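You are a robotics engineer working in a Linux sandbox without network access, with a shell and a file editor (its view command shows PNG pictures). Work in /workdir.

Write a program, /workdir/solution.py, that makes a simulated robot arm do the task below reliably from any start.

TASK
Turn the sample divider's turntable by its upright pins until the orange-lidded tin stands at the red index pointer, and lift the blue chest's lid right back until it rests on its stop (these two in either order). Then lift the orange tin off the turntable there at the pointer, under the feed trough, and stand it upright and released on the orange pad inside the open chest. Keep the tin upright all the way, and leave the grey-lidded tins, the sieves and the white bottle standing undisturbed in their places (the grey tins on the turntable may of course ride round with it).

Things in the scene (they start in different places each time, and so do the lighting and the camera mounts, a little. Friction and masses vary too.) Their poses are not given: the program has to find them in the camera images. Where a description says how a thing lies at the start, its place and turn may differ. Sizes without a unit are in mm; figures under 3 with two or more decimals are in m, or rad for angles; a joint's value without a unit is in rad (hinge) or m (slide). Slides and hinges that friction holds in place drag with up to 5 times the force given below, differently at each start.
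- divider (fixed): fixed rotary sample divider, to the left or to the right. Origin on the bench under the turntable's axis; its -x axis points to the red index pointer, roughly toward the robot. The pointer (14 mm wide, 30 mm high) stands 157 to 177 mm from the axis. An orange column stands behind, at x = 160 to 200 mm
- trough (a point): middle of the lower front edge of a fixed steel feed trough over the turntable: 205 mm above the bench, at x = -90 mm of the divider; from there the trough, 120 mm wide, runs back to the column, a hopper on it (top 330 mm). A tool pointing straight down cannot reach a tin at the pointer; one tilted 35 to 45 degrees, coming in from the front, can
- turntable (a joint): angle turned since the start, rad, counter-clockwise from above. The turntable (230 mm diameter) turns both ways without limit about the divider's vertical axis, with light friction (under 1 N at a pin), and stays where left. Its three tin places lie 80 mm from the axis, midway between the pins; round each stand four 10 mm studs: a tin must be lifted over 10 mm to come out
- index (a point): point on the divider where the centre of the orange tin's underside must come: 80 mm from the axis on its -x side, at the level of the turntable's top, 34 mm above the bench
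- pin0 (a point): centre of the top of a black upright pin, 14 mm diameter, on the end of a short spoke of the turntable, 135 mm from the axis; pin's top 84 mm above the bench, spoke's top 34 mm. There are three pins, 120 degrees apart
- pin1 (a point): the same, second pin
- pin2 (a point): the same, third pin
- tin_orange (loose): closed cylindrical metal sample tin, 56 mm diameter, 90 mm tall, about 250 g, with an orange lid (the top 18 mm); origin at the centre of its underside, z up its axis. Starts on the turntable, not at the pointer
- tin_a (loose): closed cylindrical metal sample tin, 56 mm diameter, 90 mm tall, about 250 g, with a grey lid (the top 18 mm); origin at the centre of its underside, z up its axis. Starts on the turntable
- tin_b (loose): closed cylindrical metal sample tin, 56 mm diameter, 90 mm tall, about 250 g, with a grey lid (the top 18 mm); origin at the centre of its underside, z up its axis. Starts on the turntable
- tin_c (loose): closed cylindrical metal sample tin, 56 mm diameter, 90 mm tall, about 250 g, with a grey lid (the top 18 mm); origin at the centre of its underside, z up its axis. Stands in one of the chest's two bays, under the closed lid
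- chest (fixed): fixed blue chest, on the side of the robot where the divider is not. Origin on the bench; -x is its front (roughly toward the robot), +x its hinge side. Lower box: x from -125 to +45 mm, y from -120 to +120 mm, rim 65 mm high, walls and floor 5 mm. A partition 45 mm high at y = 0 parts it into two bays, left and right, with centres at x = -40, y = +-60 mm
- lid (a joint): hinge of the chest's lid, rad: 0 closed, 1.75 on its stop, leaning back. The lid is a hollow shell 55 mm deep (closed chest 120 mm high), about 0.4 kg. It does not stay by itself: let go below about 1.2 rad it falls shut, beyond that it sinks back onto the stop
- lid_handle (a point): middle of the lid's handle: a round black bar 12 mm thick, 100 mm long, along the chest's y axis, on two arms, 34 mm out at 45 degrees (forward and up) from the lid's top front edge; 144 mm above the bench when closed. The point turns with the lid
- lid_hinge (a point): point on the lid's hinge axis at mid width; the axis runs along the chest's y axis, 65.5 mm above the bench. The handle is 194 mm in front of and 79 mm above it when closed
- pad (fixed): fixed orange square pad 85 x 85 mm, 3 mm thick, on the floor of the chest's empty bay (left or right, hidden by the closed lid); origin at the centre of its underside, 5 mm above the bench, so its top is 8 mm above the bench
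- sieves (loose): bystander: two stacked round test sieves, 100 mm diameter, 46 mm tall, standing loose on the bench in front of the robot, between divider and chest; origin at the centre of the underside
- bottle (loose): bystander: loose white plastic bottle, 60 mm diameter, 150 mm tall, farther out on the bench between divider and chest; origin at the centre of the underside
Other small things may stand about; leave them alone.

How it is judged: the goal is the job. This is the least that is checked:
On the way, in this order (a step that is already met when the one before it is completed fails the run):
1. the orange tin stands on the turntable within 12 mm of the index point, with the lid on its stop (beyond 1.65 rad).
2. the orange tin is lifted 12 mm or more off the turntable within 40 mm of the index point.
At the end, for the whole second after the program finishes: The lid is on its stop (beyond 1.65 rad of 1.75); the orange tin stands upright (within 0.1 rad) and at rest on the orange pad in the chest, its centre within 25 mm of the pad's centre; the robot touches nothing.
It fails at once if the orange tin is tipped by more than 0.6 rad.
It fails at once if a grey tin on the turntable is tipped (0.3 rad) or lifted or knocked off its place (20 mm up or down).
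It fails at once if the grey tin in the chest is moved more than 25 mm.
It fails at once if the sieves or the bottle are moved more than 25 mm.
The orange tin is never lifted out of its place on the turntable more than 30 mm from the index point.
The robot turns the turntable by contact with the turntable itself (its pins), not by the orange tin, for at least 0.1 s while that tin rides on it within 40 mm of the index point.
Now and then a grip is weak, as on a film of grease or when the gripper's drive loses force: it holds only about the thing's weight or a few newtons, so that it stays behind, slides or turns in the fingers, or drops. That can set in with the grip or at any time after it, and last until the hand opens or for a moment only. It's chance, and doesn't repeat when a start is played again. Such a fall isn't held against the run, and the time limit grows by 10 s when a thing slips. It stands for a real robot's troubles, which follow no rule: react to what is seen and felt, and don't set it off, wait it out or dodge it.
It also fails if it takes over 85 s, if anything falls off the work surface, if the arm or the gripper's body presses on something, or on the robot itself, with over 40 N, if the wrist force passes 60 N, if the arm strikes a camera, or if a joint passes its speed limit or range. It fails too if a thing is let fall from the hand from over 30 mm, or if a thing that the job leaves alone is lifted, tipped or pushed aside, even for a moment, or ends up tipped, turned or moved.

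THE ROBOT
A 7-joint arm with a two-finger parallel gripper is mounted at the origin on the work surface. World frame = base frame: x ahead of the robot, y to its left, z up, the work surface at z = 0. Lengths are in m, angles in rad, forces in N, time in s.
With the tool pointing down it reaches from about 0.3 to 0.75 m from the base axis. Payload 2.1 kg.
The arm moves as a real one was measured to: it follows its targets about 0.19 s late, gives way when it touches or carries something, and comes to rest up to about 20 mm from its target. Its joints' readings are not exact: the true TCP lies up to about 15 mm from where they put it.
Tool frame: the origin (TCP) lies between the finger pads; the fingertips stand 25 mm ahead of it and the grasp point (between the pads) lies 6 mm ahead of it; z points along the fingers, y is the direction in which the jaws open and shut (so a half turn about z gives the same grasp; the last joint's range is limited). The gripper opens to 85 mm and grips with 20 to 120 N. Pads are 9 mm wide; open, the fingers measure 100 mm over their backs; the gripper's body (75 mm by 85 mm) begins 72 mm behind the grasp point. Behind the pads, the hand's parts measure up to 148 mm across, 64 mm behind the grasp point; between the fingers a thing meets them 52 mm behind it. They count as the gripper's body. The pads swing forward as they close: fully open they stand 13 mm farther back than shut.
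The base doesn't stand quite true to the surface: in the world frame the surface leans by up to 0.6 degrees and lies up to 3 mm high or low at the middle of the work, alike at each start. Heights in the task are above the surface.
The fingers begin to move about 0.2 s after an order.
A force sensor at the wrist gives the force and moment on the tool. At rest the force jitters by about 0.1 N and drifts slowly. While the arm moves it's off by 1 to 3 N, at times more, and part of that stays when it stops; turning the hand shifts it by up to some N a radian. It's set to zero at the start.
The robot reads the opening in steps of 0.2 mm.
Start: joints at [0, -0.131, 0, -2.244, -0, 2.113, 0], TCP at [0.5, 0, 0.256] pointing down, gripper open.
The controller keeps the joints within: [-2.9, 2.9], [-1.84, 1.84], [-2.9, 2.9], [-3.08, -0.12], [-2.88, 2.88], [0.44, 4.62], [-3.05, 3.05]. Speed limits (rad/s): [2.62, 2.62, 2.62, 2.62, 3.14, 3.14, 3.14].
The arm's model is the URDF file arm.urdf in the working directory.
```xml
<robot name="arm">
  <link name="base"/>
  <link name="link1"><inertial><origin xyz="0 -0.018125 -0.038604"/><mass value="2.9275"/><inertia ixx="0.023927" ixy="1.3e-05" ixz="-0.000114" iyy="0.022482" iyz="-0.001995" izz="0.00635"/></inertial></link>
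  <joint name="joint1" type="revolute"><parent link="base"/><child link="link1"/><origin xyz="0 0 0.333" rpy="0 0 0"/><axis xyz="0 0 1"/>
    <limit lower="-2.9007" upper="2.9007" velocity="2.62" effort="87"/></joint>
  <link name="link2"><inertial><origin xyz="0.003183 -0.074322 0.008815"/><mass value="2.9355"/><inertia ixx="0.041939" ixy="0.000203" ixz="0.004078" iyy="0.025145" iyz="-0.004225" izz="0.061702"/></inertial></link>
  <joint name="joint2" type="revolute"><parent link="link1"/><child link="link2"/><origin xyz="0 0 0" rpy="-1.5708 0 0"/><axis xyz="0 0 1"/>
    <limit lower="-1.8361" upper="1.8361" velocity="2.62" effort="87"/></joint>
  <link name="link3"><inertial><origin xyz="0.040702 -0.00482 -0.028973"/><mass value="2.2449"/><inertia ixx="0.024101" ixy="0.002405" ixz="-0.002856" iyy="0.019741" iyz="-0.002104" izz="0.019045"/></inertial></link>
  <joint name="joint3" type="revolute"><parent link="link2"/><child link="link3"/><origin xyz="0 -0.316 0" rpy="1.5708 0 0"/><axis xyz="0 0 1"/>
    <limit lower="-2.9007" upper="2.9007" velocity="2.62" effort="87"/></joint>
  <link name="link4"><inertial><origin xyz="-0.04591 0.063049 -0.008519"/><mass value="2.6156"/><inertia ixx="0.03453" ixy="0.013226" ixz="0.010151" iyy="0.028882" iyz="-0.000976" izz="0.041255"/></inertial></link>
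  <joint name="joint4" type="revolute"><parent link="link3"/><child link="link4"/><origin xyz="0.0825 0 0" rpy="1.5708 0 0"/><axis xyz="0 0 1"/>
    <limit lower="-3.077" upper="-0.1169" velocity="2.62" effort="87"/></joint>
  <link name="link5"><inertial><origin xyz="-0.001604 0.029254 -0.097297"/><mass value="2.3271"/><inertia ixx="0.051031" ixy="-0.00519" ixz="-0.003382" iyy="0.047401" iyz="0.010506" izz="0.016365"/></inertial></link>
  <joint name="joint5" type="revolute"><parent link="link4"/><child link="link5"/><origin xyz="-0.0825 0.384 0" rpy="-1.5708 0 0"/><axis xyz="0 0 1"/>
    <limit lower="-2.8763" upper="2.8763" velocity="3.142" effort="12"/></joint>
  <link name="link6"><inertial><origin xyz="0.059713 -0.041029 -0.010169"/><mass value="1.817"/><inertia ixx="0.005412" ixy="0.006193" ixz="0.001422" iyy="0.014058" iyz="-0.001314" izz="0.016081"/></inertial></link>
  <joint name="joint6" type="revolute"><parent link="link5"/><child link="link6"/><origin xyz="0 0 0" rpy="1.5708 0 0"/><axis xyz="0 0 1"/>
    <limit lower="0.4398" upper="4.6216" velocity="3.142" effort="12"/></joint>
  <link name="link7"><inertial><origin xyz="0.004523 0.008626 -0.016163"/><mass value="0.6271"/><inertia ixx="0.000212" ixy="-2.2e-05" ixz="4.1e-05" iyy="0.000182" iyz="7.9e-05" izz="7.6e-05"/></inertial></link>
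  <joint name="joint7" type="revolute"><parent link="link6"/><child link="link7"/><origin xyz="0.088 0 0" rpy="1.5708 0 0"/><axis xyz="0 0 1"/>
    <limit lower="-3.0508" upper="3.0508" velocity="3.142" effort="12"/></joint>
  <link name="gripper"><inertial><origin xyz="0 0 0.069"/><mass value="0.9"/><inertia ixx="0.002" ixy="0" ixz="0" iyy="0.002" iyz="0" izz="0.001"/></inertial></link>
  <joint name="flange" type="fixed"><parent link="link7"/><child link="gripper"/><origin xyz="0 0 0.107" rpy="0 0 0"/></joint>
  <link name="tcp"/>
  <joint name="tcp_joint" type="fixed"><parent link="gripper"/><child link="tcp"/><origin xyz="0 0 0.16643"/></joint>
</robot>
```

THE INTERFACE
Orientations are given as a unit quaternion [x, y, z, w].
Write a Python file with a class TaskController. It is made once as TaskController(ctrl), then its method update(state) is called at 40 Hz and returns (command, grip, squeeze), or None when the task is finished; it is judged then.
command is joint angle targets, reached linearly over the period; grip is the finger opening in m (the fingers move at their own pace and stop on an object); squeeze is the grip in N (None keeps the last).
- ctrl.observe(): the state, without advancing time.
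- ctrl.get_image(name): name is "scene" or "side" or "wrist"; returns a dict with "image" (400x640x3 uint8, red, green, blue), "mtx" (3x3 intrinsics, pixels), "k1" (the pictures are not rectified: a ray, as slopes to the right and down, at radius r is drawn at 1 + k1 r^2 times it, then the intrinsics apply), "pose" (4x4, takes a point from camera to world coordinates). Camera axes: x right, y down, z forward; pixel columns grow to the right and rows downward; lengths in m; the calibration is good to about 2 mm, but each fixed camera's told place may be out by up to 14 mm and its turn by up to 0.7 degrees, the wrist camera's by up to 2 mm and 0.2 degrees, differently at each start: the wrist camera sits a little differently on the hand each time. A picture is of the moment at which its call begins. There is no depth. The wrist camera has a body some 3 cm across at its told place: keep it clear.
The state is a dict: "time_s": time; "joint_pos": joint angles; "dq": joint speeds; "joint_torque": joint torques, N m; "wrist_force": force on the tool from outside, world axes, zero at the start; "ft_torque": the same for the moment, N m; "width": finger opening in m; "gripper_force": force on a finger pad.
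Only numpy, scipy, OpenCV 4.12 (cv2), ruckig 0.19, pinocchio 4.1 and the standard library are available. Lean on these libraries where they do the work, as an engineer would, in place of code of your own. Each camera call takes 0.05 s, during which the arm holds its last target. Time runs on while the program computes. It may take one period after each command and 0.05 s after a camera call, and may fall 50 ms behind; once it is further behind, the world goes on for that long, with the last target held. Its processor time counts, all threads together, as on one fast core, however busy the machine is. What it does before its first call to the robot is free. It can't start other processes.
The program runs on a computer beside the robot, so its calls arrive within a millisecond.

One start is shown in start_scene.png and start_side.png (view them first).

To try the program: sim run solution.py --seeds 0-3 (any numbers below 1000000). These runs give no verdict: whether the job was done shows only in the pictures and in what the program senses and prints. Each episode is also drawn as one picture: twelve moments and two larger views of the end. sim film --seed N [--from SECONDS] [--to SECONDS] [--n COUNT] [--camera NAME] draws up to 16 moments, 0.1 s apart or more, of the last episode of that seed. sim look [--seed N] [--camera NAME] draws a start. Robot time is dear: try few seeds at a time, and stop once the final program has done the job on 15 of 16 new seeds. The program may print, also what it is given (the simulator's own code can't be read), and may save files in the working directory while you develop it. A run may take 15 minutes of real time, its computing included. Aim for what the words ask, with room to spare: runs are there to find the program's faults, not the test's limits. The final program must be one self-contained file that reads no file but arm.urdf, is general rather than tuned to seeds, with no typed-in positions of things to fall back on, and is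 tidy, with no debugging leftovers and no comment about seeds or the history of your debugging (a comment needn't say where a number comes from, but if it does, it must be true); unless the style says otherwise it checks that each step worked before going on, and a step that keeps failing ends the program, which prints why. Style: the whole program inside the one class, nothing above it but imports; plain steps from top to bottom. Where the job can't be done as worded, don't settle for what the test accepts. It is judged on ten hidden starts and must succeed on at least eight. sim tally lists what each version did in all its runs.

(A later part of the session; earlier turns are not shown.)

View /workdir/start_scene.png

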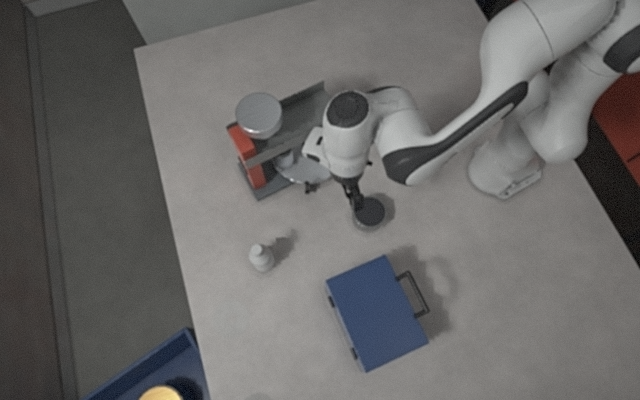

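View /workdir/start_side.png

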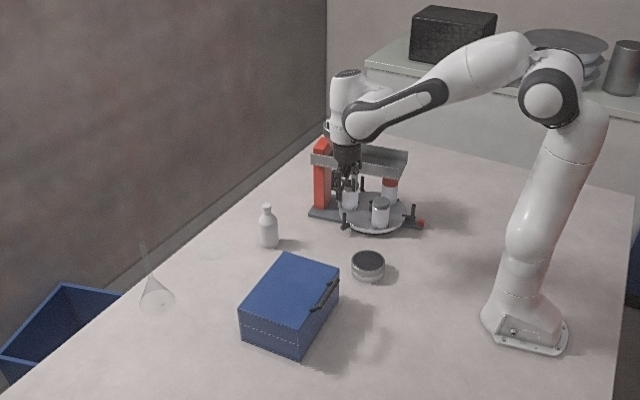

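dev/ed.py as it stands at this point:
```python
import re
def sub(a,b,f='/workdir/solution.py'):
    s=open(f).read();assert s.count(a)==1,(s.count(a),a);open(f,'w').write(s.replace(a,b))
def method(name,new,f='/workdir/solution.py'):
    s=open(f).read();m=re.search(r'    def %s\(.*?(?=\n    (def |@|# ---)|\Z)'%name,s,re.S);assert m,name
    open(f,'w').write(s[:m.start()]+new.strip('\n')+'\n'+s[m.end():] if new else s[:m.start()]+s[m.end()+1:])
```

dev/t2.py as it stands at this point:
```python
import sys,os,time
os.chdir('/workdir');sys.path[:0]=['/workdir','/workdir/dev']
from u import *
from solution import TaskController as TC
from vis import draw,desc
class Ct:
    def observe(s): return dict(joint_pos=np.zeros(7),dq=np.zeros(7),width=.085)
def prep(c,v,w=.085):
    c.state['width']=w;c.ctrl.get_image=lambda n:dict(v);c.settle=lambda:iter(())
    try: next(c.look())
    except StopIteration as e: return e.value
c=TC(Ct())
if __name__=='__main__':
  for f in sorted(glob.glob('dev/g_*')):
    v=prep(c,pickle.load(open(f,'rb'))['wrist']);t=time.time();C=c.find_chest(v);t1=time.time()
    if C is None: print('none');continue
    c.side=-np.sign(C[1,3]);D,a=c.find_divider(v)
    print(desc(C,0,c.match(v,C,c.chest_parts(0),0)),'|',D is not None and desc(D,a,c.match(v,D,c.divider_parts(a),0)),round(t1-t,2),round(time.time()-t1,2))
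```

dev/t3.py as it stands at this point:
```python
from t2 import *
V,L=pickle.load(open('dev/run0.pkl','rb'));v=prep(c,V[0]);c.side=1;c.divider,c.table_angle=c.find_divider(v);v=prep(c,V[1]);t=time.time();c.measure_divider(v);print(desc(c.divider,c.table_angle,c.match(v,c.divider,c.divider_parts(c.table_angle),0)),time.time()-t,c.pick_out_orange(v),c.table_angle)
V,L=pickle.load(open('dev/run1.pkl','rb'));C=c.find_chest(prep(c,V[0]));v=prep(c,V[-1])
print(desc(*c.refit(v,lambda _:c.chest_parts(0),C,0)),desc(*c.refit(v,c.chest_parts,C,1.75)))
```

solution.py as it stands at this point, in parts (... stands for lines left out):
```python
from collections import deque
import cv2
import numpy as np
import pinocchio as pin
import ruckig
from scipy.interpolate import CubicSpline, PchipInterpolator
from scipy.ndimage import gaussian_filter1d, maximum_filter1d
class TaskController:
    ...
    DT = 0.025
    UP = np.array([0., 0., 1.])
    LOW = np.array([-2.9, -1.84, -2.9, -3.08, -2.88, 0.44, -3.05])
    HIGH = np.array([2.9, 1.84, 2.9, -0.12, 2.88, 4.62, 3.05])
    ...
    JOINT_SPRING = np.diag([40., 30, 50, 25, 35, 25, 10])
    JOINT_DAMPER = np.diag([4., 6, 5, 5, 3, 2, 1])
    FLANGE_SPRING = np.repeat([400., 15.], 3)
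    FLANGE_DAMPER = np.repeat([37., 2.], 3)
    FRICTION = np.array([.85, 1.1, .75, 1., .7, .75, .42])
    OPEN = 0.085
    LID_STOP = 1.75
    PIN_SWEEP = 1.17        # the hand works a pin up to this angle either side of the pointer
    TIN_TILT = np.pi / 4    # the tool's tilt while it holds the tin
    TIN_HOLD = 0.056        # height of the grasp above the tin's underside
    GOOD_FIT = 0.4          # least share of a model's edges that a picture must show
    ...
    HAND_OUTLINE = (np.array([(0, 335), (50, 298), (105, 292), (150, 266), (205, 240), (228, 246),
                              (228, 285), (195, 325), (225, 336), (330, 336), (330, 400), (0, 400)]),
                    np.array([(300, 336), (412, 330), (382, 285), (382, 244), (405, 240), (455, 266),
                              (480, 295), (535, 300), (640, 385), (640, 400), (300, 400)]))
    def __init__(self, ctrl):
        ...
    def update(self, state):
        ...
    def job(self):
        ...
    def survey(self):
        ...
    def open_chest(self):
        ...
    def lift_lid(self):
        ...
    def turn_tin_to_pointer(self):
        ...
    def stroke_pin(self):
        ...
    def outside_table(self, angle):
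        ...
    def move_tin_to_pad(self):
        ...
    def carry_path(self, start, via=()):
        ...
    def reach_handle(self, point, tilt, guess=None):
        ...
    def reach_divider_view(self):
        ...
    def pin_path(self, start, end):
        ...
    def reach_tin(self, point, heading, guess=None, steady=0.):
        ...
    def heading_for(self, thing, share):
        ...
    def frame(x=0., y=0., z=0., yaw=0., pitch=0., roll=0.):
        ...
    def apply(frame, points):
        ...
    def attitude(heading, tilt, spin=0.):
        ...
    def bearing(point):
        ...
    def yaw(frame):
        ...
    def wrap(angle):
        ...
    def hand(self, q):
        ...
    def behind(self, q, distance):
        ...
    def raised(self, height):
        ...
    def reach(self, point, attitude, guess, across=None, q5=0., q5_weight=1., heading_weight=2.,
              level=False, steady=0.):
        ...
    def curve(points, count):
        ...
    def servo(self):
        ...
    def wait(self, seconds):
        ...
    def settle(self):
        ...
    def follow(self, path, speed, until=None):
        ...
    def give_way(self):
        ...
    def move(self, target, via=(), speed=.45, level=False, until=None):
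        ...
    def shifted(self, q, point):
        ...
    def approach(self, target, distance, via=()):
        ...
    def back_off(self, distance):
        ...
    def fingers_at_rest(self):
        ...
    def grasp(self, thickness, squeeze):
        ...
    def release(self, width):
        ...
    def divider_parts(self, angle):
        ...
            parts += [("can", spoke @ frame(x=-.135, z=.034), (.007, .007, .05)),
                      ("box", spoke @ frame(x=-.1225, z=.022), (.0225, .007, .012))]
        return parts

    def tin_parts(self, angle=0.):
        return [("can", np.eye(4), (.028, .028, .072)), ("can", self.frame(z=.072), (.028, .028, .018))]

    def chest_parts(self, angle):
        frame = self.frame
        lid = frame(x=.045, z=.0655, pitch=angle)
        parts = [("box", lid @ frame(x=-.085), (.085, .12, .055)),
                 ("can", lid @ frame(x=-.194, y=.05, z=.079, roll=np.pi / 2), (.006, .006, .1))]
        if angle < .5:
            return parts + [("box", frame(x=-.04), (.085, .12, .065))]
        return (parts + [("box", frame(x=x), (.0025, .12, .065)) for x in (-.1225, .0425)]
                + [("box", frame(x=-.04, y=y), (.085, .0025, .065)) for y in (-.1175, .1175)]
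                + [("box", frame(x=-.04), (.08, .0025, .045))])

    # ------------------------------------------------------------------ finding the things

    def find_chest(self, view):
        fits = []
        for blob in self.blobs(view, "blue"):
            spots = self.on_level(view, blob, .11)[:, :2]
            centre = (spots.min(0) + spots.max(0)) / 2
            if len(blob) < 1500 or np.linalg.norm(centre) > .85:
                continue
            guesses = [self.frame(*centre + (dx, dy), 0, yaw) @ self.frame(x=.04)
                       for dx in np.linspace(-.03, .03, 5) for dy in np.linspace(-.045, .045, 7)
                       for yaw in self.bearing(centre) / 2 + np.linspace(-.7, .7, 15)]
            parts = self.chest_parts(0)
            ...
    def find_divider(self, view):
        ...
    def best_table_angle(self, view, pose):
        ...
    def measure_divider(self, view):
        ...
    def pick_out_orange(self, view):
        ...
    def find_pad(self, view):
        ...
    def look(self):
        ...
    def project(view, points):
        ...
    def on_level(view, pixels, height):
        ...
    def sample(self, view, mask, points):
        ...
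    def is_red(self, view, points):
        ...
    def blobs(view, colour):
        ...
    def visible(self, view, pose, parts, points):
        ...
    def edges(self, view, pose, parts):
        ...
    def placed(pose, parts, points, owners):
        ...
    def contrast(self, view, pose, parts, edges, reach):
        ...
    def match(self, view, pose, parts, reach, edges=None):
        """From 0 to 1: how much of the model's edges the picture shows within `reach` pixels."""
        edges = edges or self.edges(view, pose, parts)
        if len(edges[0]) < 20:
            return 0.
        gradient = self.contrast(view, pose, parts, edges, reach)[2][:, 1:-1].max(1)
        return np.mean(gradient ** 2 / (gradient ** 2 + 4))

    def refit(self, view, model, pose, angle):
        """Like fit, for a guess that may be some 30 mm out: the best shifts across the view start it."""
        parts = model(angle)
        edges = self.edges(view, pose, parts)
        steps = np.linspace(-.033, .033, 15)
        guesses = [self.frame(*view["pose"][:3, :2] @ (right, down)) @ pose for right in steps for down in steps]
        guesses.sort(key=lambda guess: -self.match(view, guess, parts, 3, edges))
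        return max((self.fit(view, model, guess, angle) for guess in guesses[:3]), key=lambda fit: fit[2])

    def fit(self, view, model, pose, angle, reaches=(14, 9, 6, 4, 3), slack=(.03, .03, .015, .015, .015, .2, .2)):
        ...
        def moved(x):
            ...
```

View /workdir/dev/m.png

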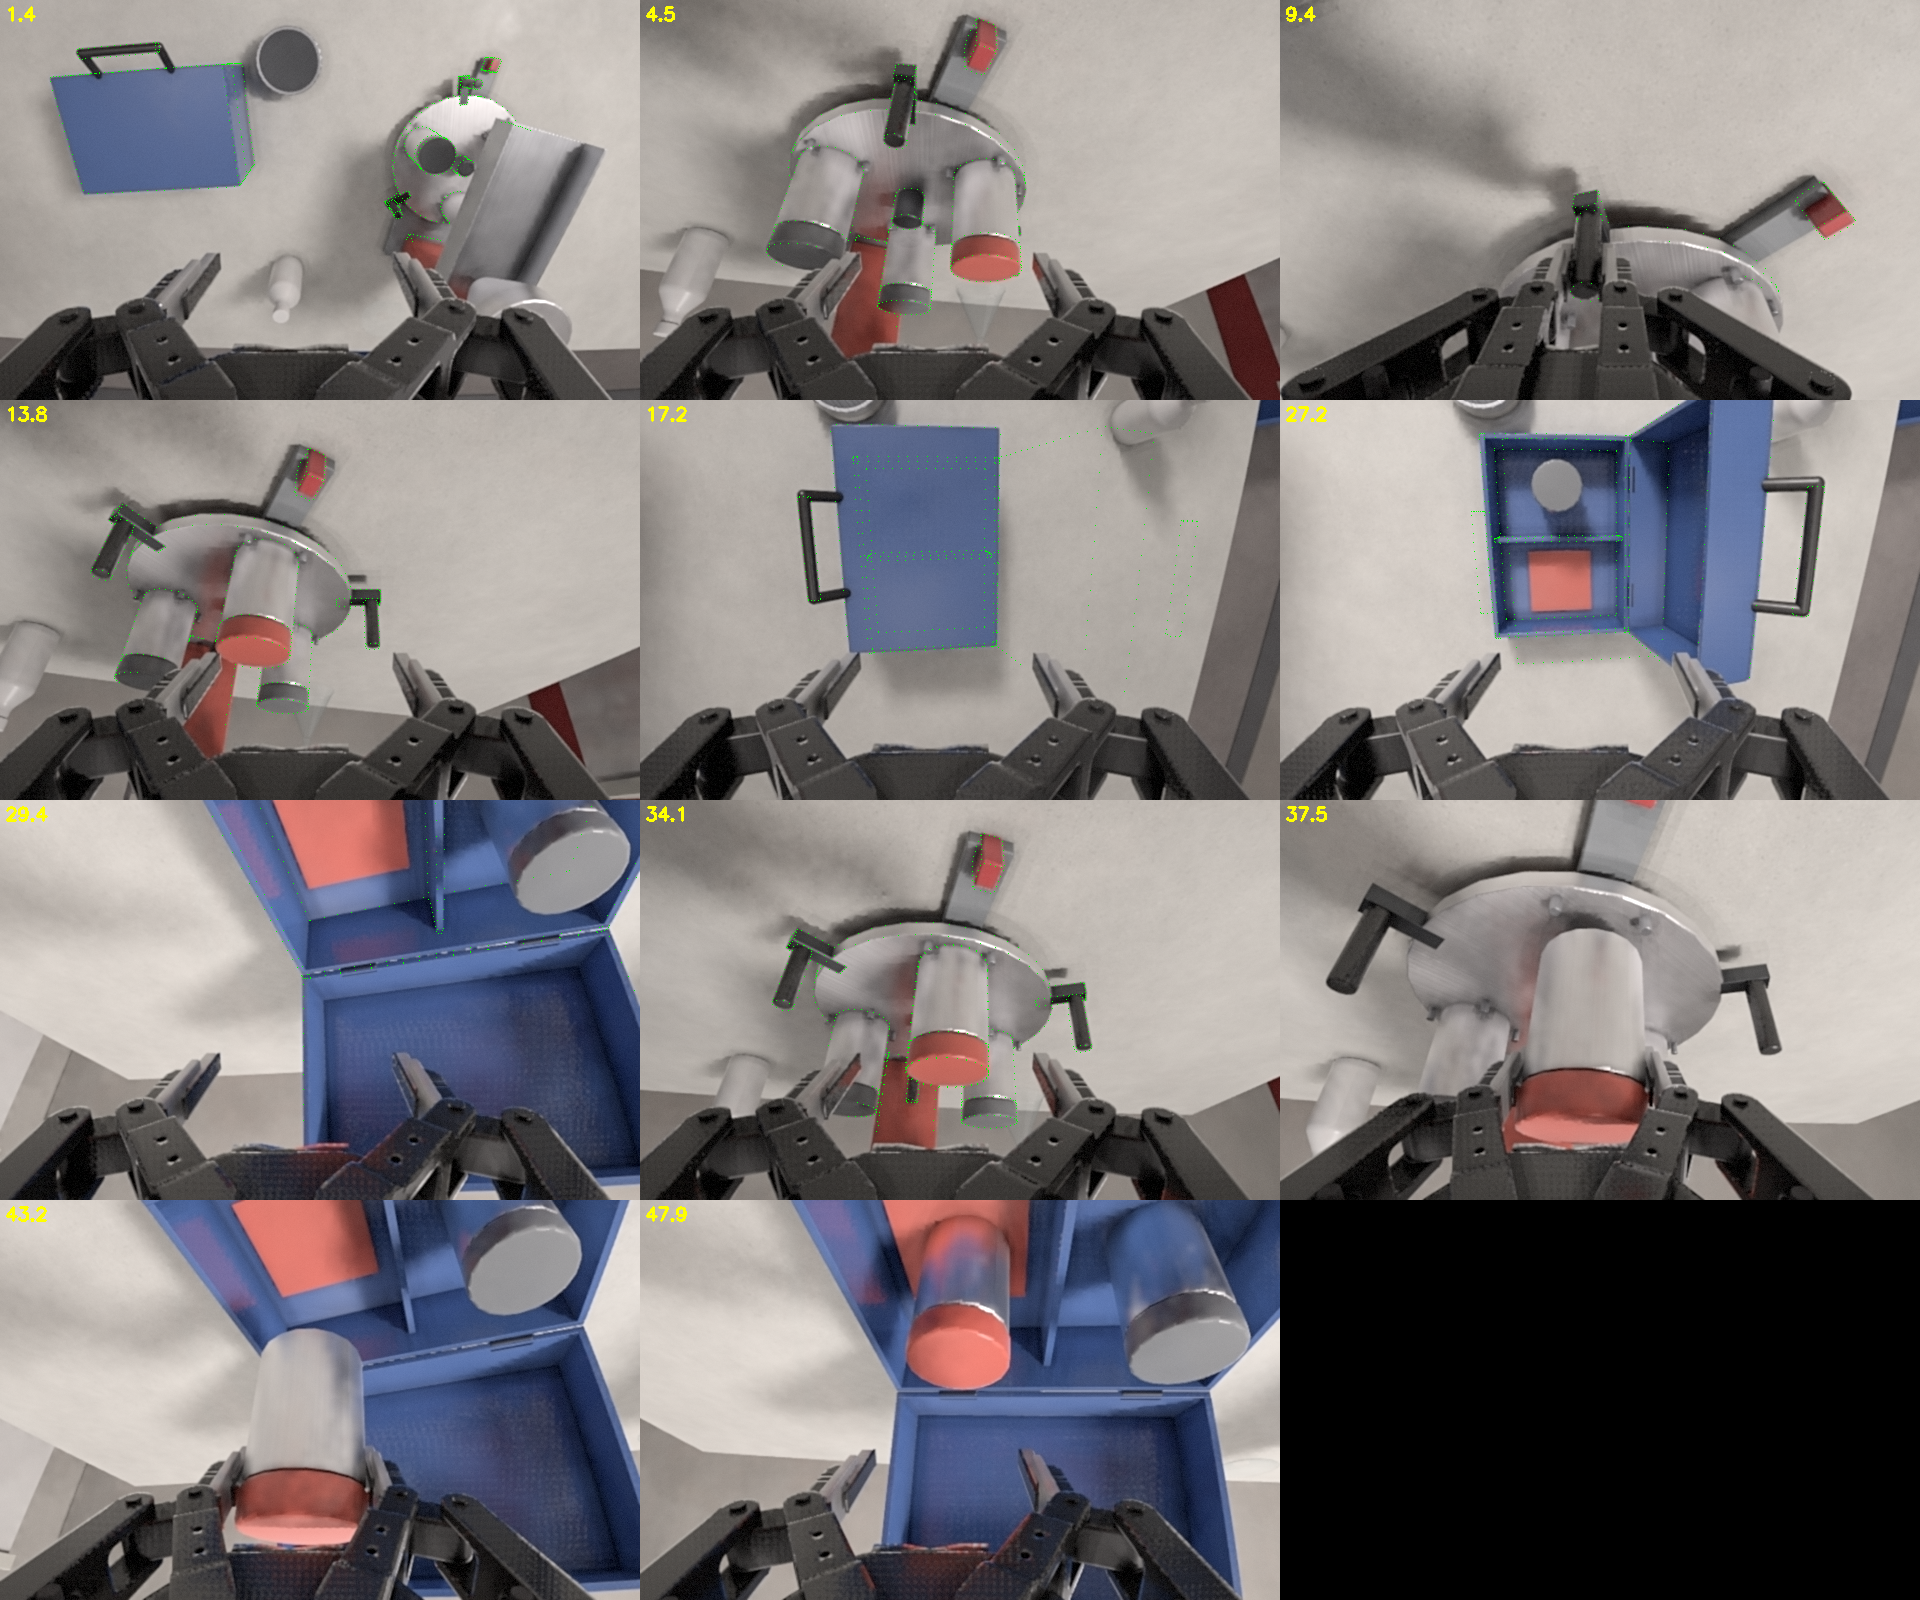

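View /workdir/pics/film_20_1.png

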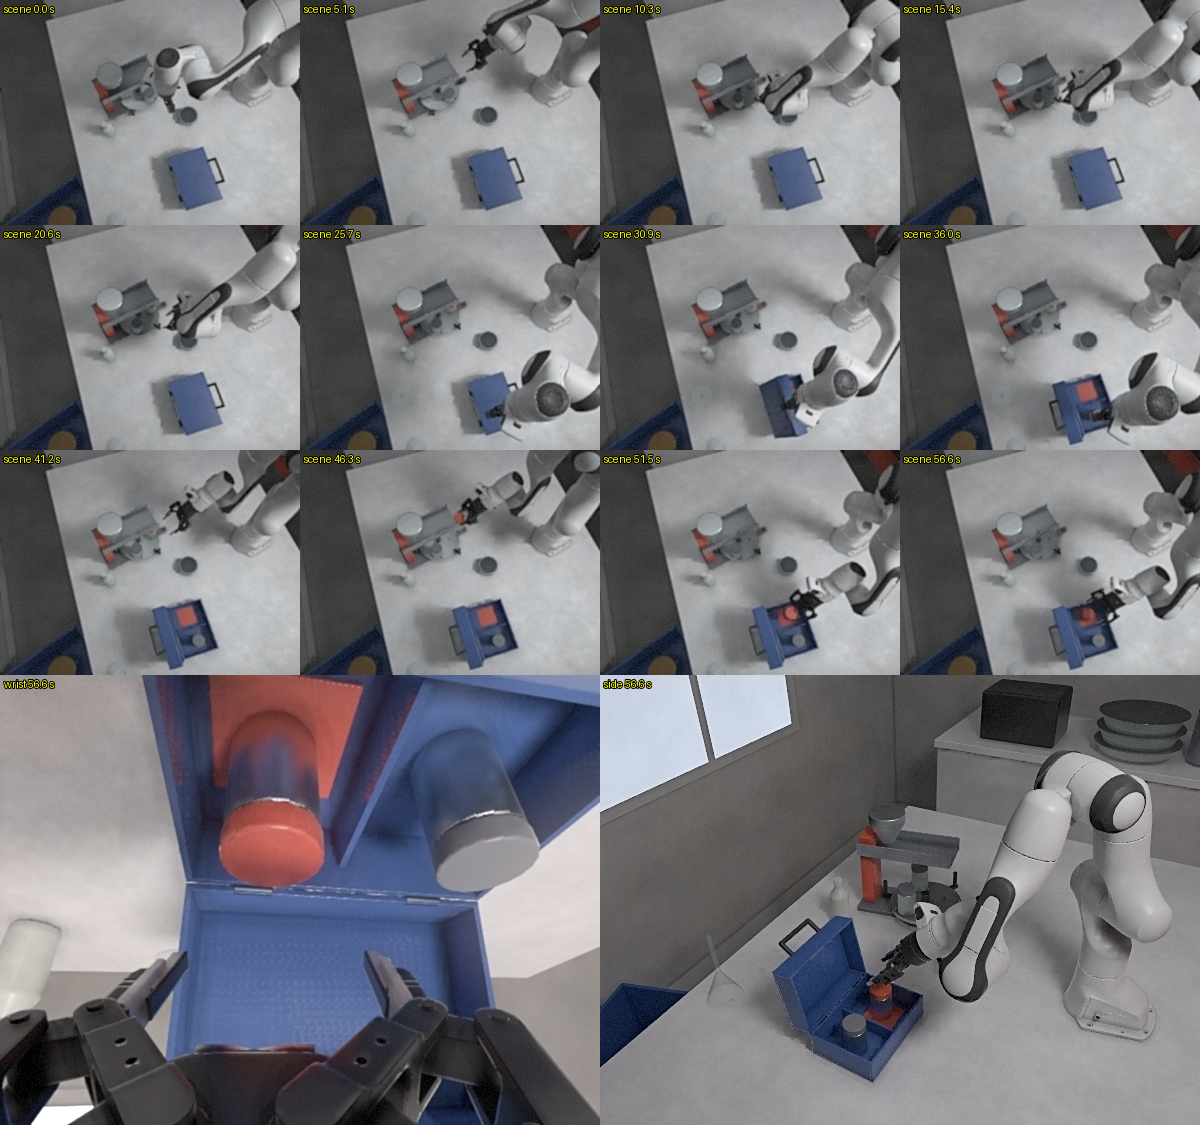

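```bash
cd /workdir; cat > dev/e4.py <<'E'
from ed import *
method('chest_parts','''
    def chest_parts(self, angle):
        frame = self.frame
        lid = frame(x=.045, z=.0655, pitch=angle)
        parts = [("can", lid @ frame(x=-.194, y=.05, z=.079, roll=np.pi / 2), (.006, .006, .1))]
        parts += [("can", lid @ frame(x=-.17, y=y, z=.055, pitch=-np.pi / 4), (.005, .005, .034))
                  for y in (-.05, .05)]
        for place, height in ((frame(x=-.04), .065), (lid @ frame(x=-.085), .055)):
            if angle < .5:
                parts += [("box", place, (.085, .12, height))]
            else:
                parts += [("box", place @ frame(x=x), (.0025, .12, height)) for x in (-.0825, .0825)]
                parts += [("box", place @ frame(y=y), (.085, .0025, height)) for y in (-.1175, .1175)]
        if angle >= .5:
            parts += [("box", frame(x=-.04), (.08, .0025, .045)),
                      ("screen", frame(x=-.04), (.085, .12, .005)),
                      ("screen", lid @ frame(x=-.085, z=.05), (.085, .12, .005))]
        return parts
''')
sub("def refit(self, view, model, pose, angle):","def refit(self, view, model, pose, angle, **options):")
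sub("self.fit(view, model, guess, angle) for guess","self.fit(view, model, guess, angle, **options) for guess")
E
cd dev; python3 e4.py; cd ..; cat > dev/t3.py <<'E'
from t2 import *
o=[]
for s,iv,ip in((0,(5,6,10),(2,)),(1,(7,8,12),(2,4))):
    V,L=pickle.load(open(f'dev/run{s}.pkl','rb'))
    for i in iv:
        v=prep(c,V[i],V[i]['width'])
        f=[f for f in V[i]['fits'] if f[0]=='chest_parts']
        if f: C=max(f,key=lambda f:f[2][2])[2][0]
        t=time.time();r=c.refit(v,c.chest_parts,C,1.75);print(desc(*r),time.time()-t)
        if s==0 and i<7:o.append(draw(c,v,r[0],c.chest_parts(r[1]),2)[:,320:1280])
    for i in ip:
        v=prep(c,V[i],V[i]['width']);D=max(V[i-1]['fits'],key=lambda f:f[2][2])[2][0]
        for sl in((.03,.03,.015,.015,.015,.2,.2),(.01,.01,.01,.01,.01,.015,.2)):
            r=c.refit(v,c.divider_parts,D,0,slack=sl);print('  pin',desc(*r))
        if s==1:o.append(draw(c,v,r[0],c.divider_parts(r[1]),2)[:,:960])
cv2.imwrite('dev/m.png',np.vstack([np.hstack(o[:2]),np.hstack(o[2:])])[...,::-1])
E
python3 dev/t3.py
```

View /workdir/dev/m.png

```text
[ 518.5 -247.4    8.7] rpy [-0.035 -0.     0.051] ang 1.735 score 0.78 0.25353217124938965
[ 516.2 -221.9   10.8] rpy [ 0.005 -0.015  0.08 ] ang 1.747 score 0.85 0.19159960746765137
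[ 516.8 -222.2   11.5] rpy [ 0.009 -0.019  0.081] ang 1.746 score 0.83 0.1960749626159668
  pin [521.8 260.    4.5] rpy [ 0.012 -0.003 -0.212] ang -0.054 score 0.70
  pin [521.9 260.5   4.2] rpy [ 0.013 -0.002 -0.206] ang -0.057 score 0.70
[523.  343.6   6.5] rpy [ 0.005 -0.021 -0.076] ang 1.726 score 0.70 0.3339078426361084
[515.5 344.3  11.6] rpy [ 0.016 -0.029 -0.06 ] ang 1.770 score 0.74 0.27628159523010254
[512.9 346.6  10.9] rpy [ 0.018 -0.017 -0.057] ang 1.757 score 0.72 0.22456145286560059
  pin [ 569.6 -191.4   12.3] rpy [-0.002  0.003  0.206] ang 0.017 score 0.60
  pin [ 570.6 -195.8    7.6] rpy [-0.002  0.002  0.143] ang 0.060 score 0.62
  pin [ 570.3 -193.6    9.8] rpy [-0.005  0.006  0.127] ang 0.062 score 0.65
  pin [ 570.2 -194.3    8.8] rpy [-0.004  0.008  0.144] ang 0.041 score 0.66
```

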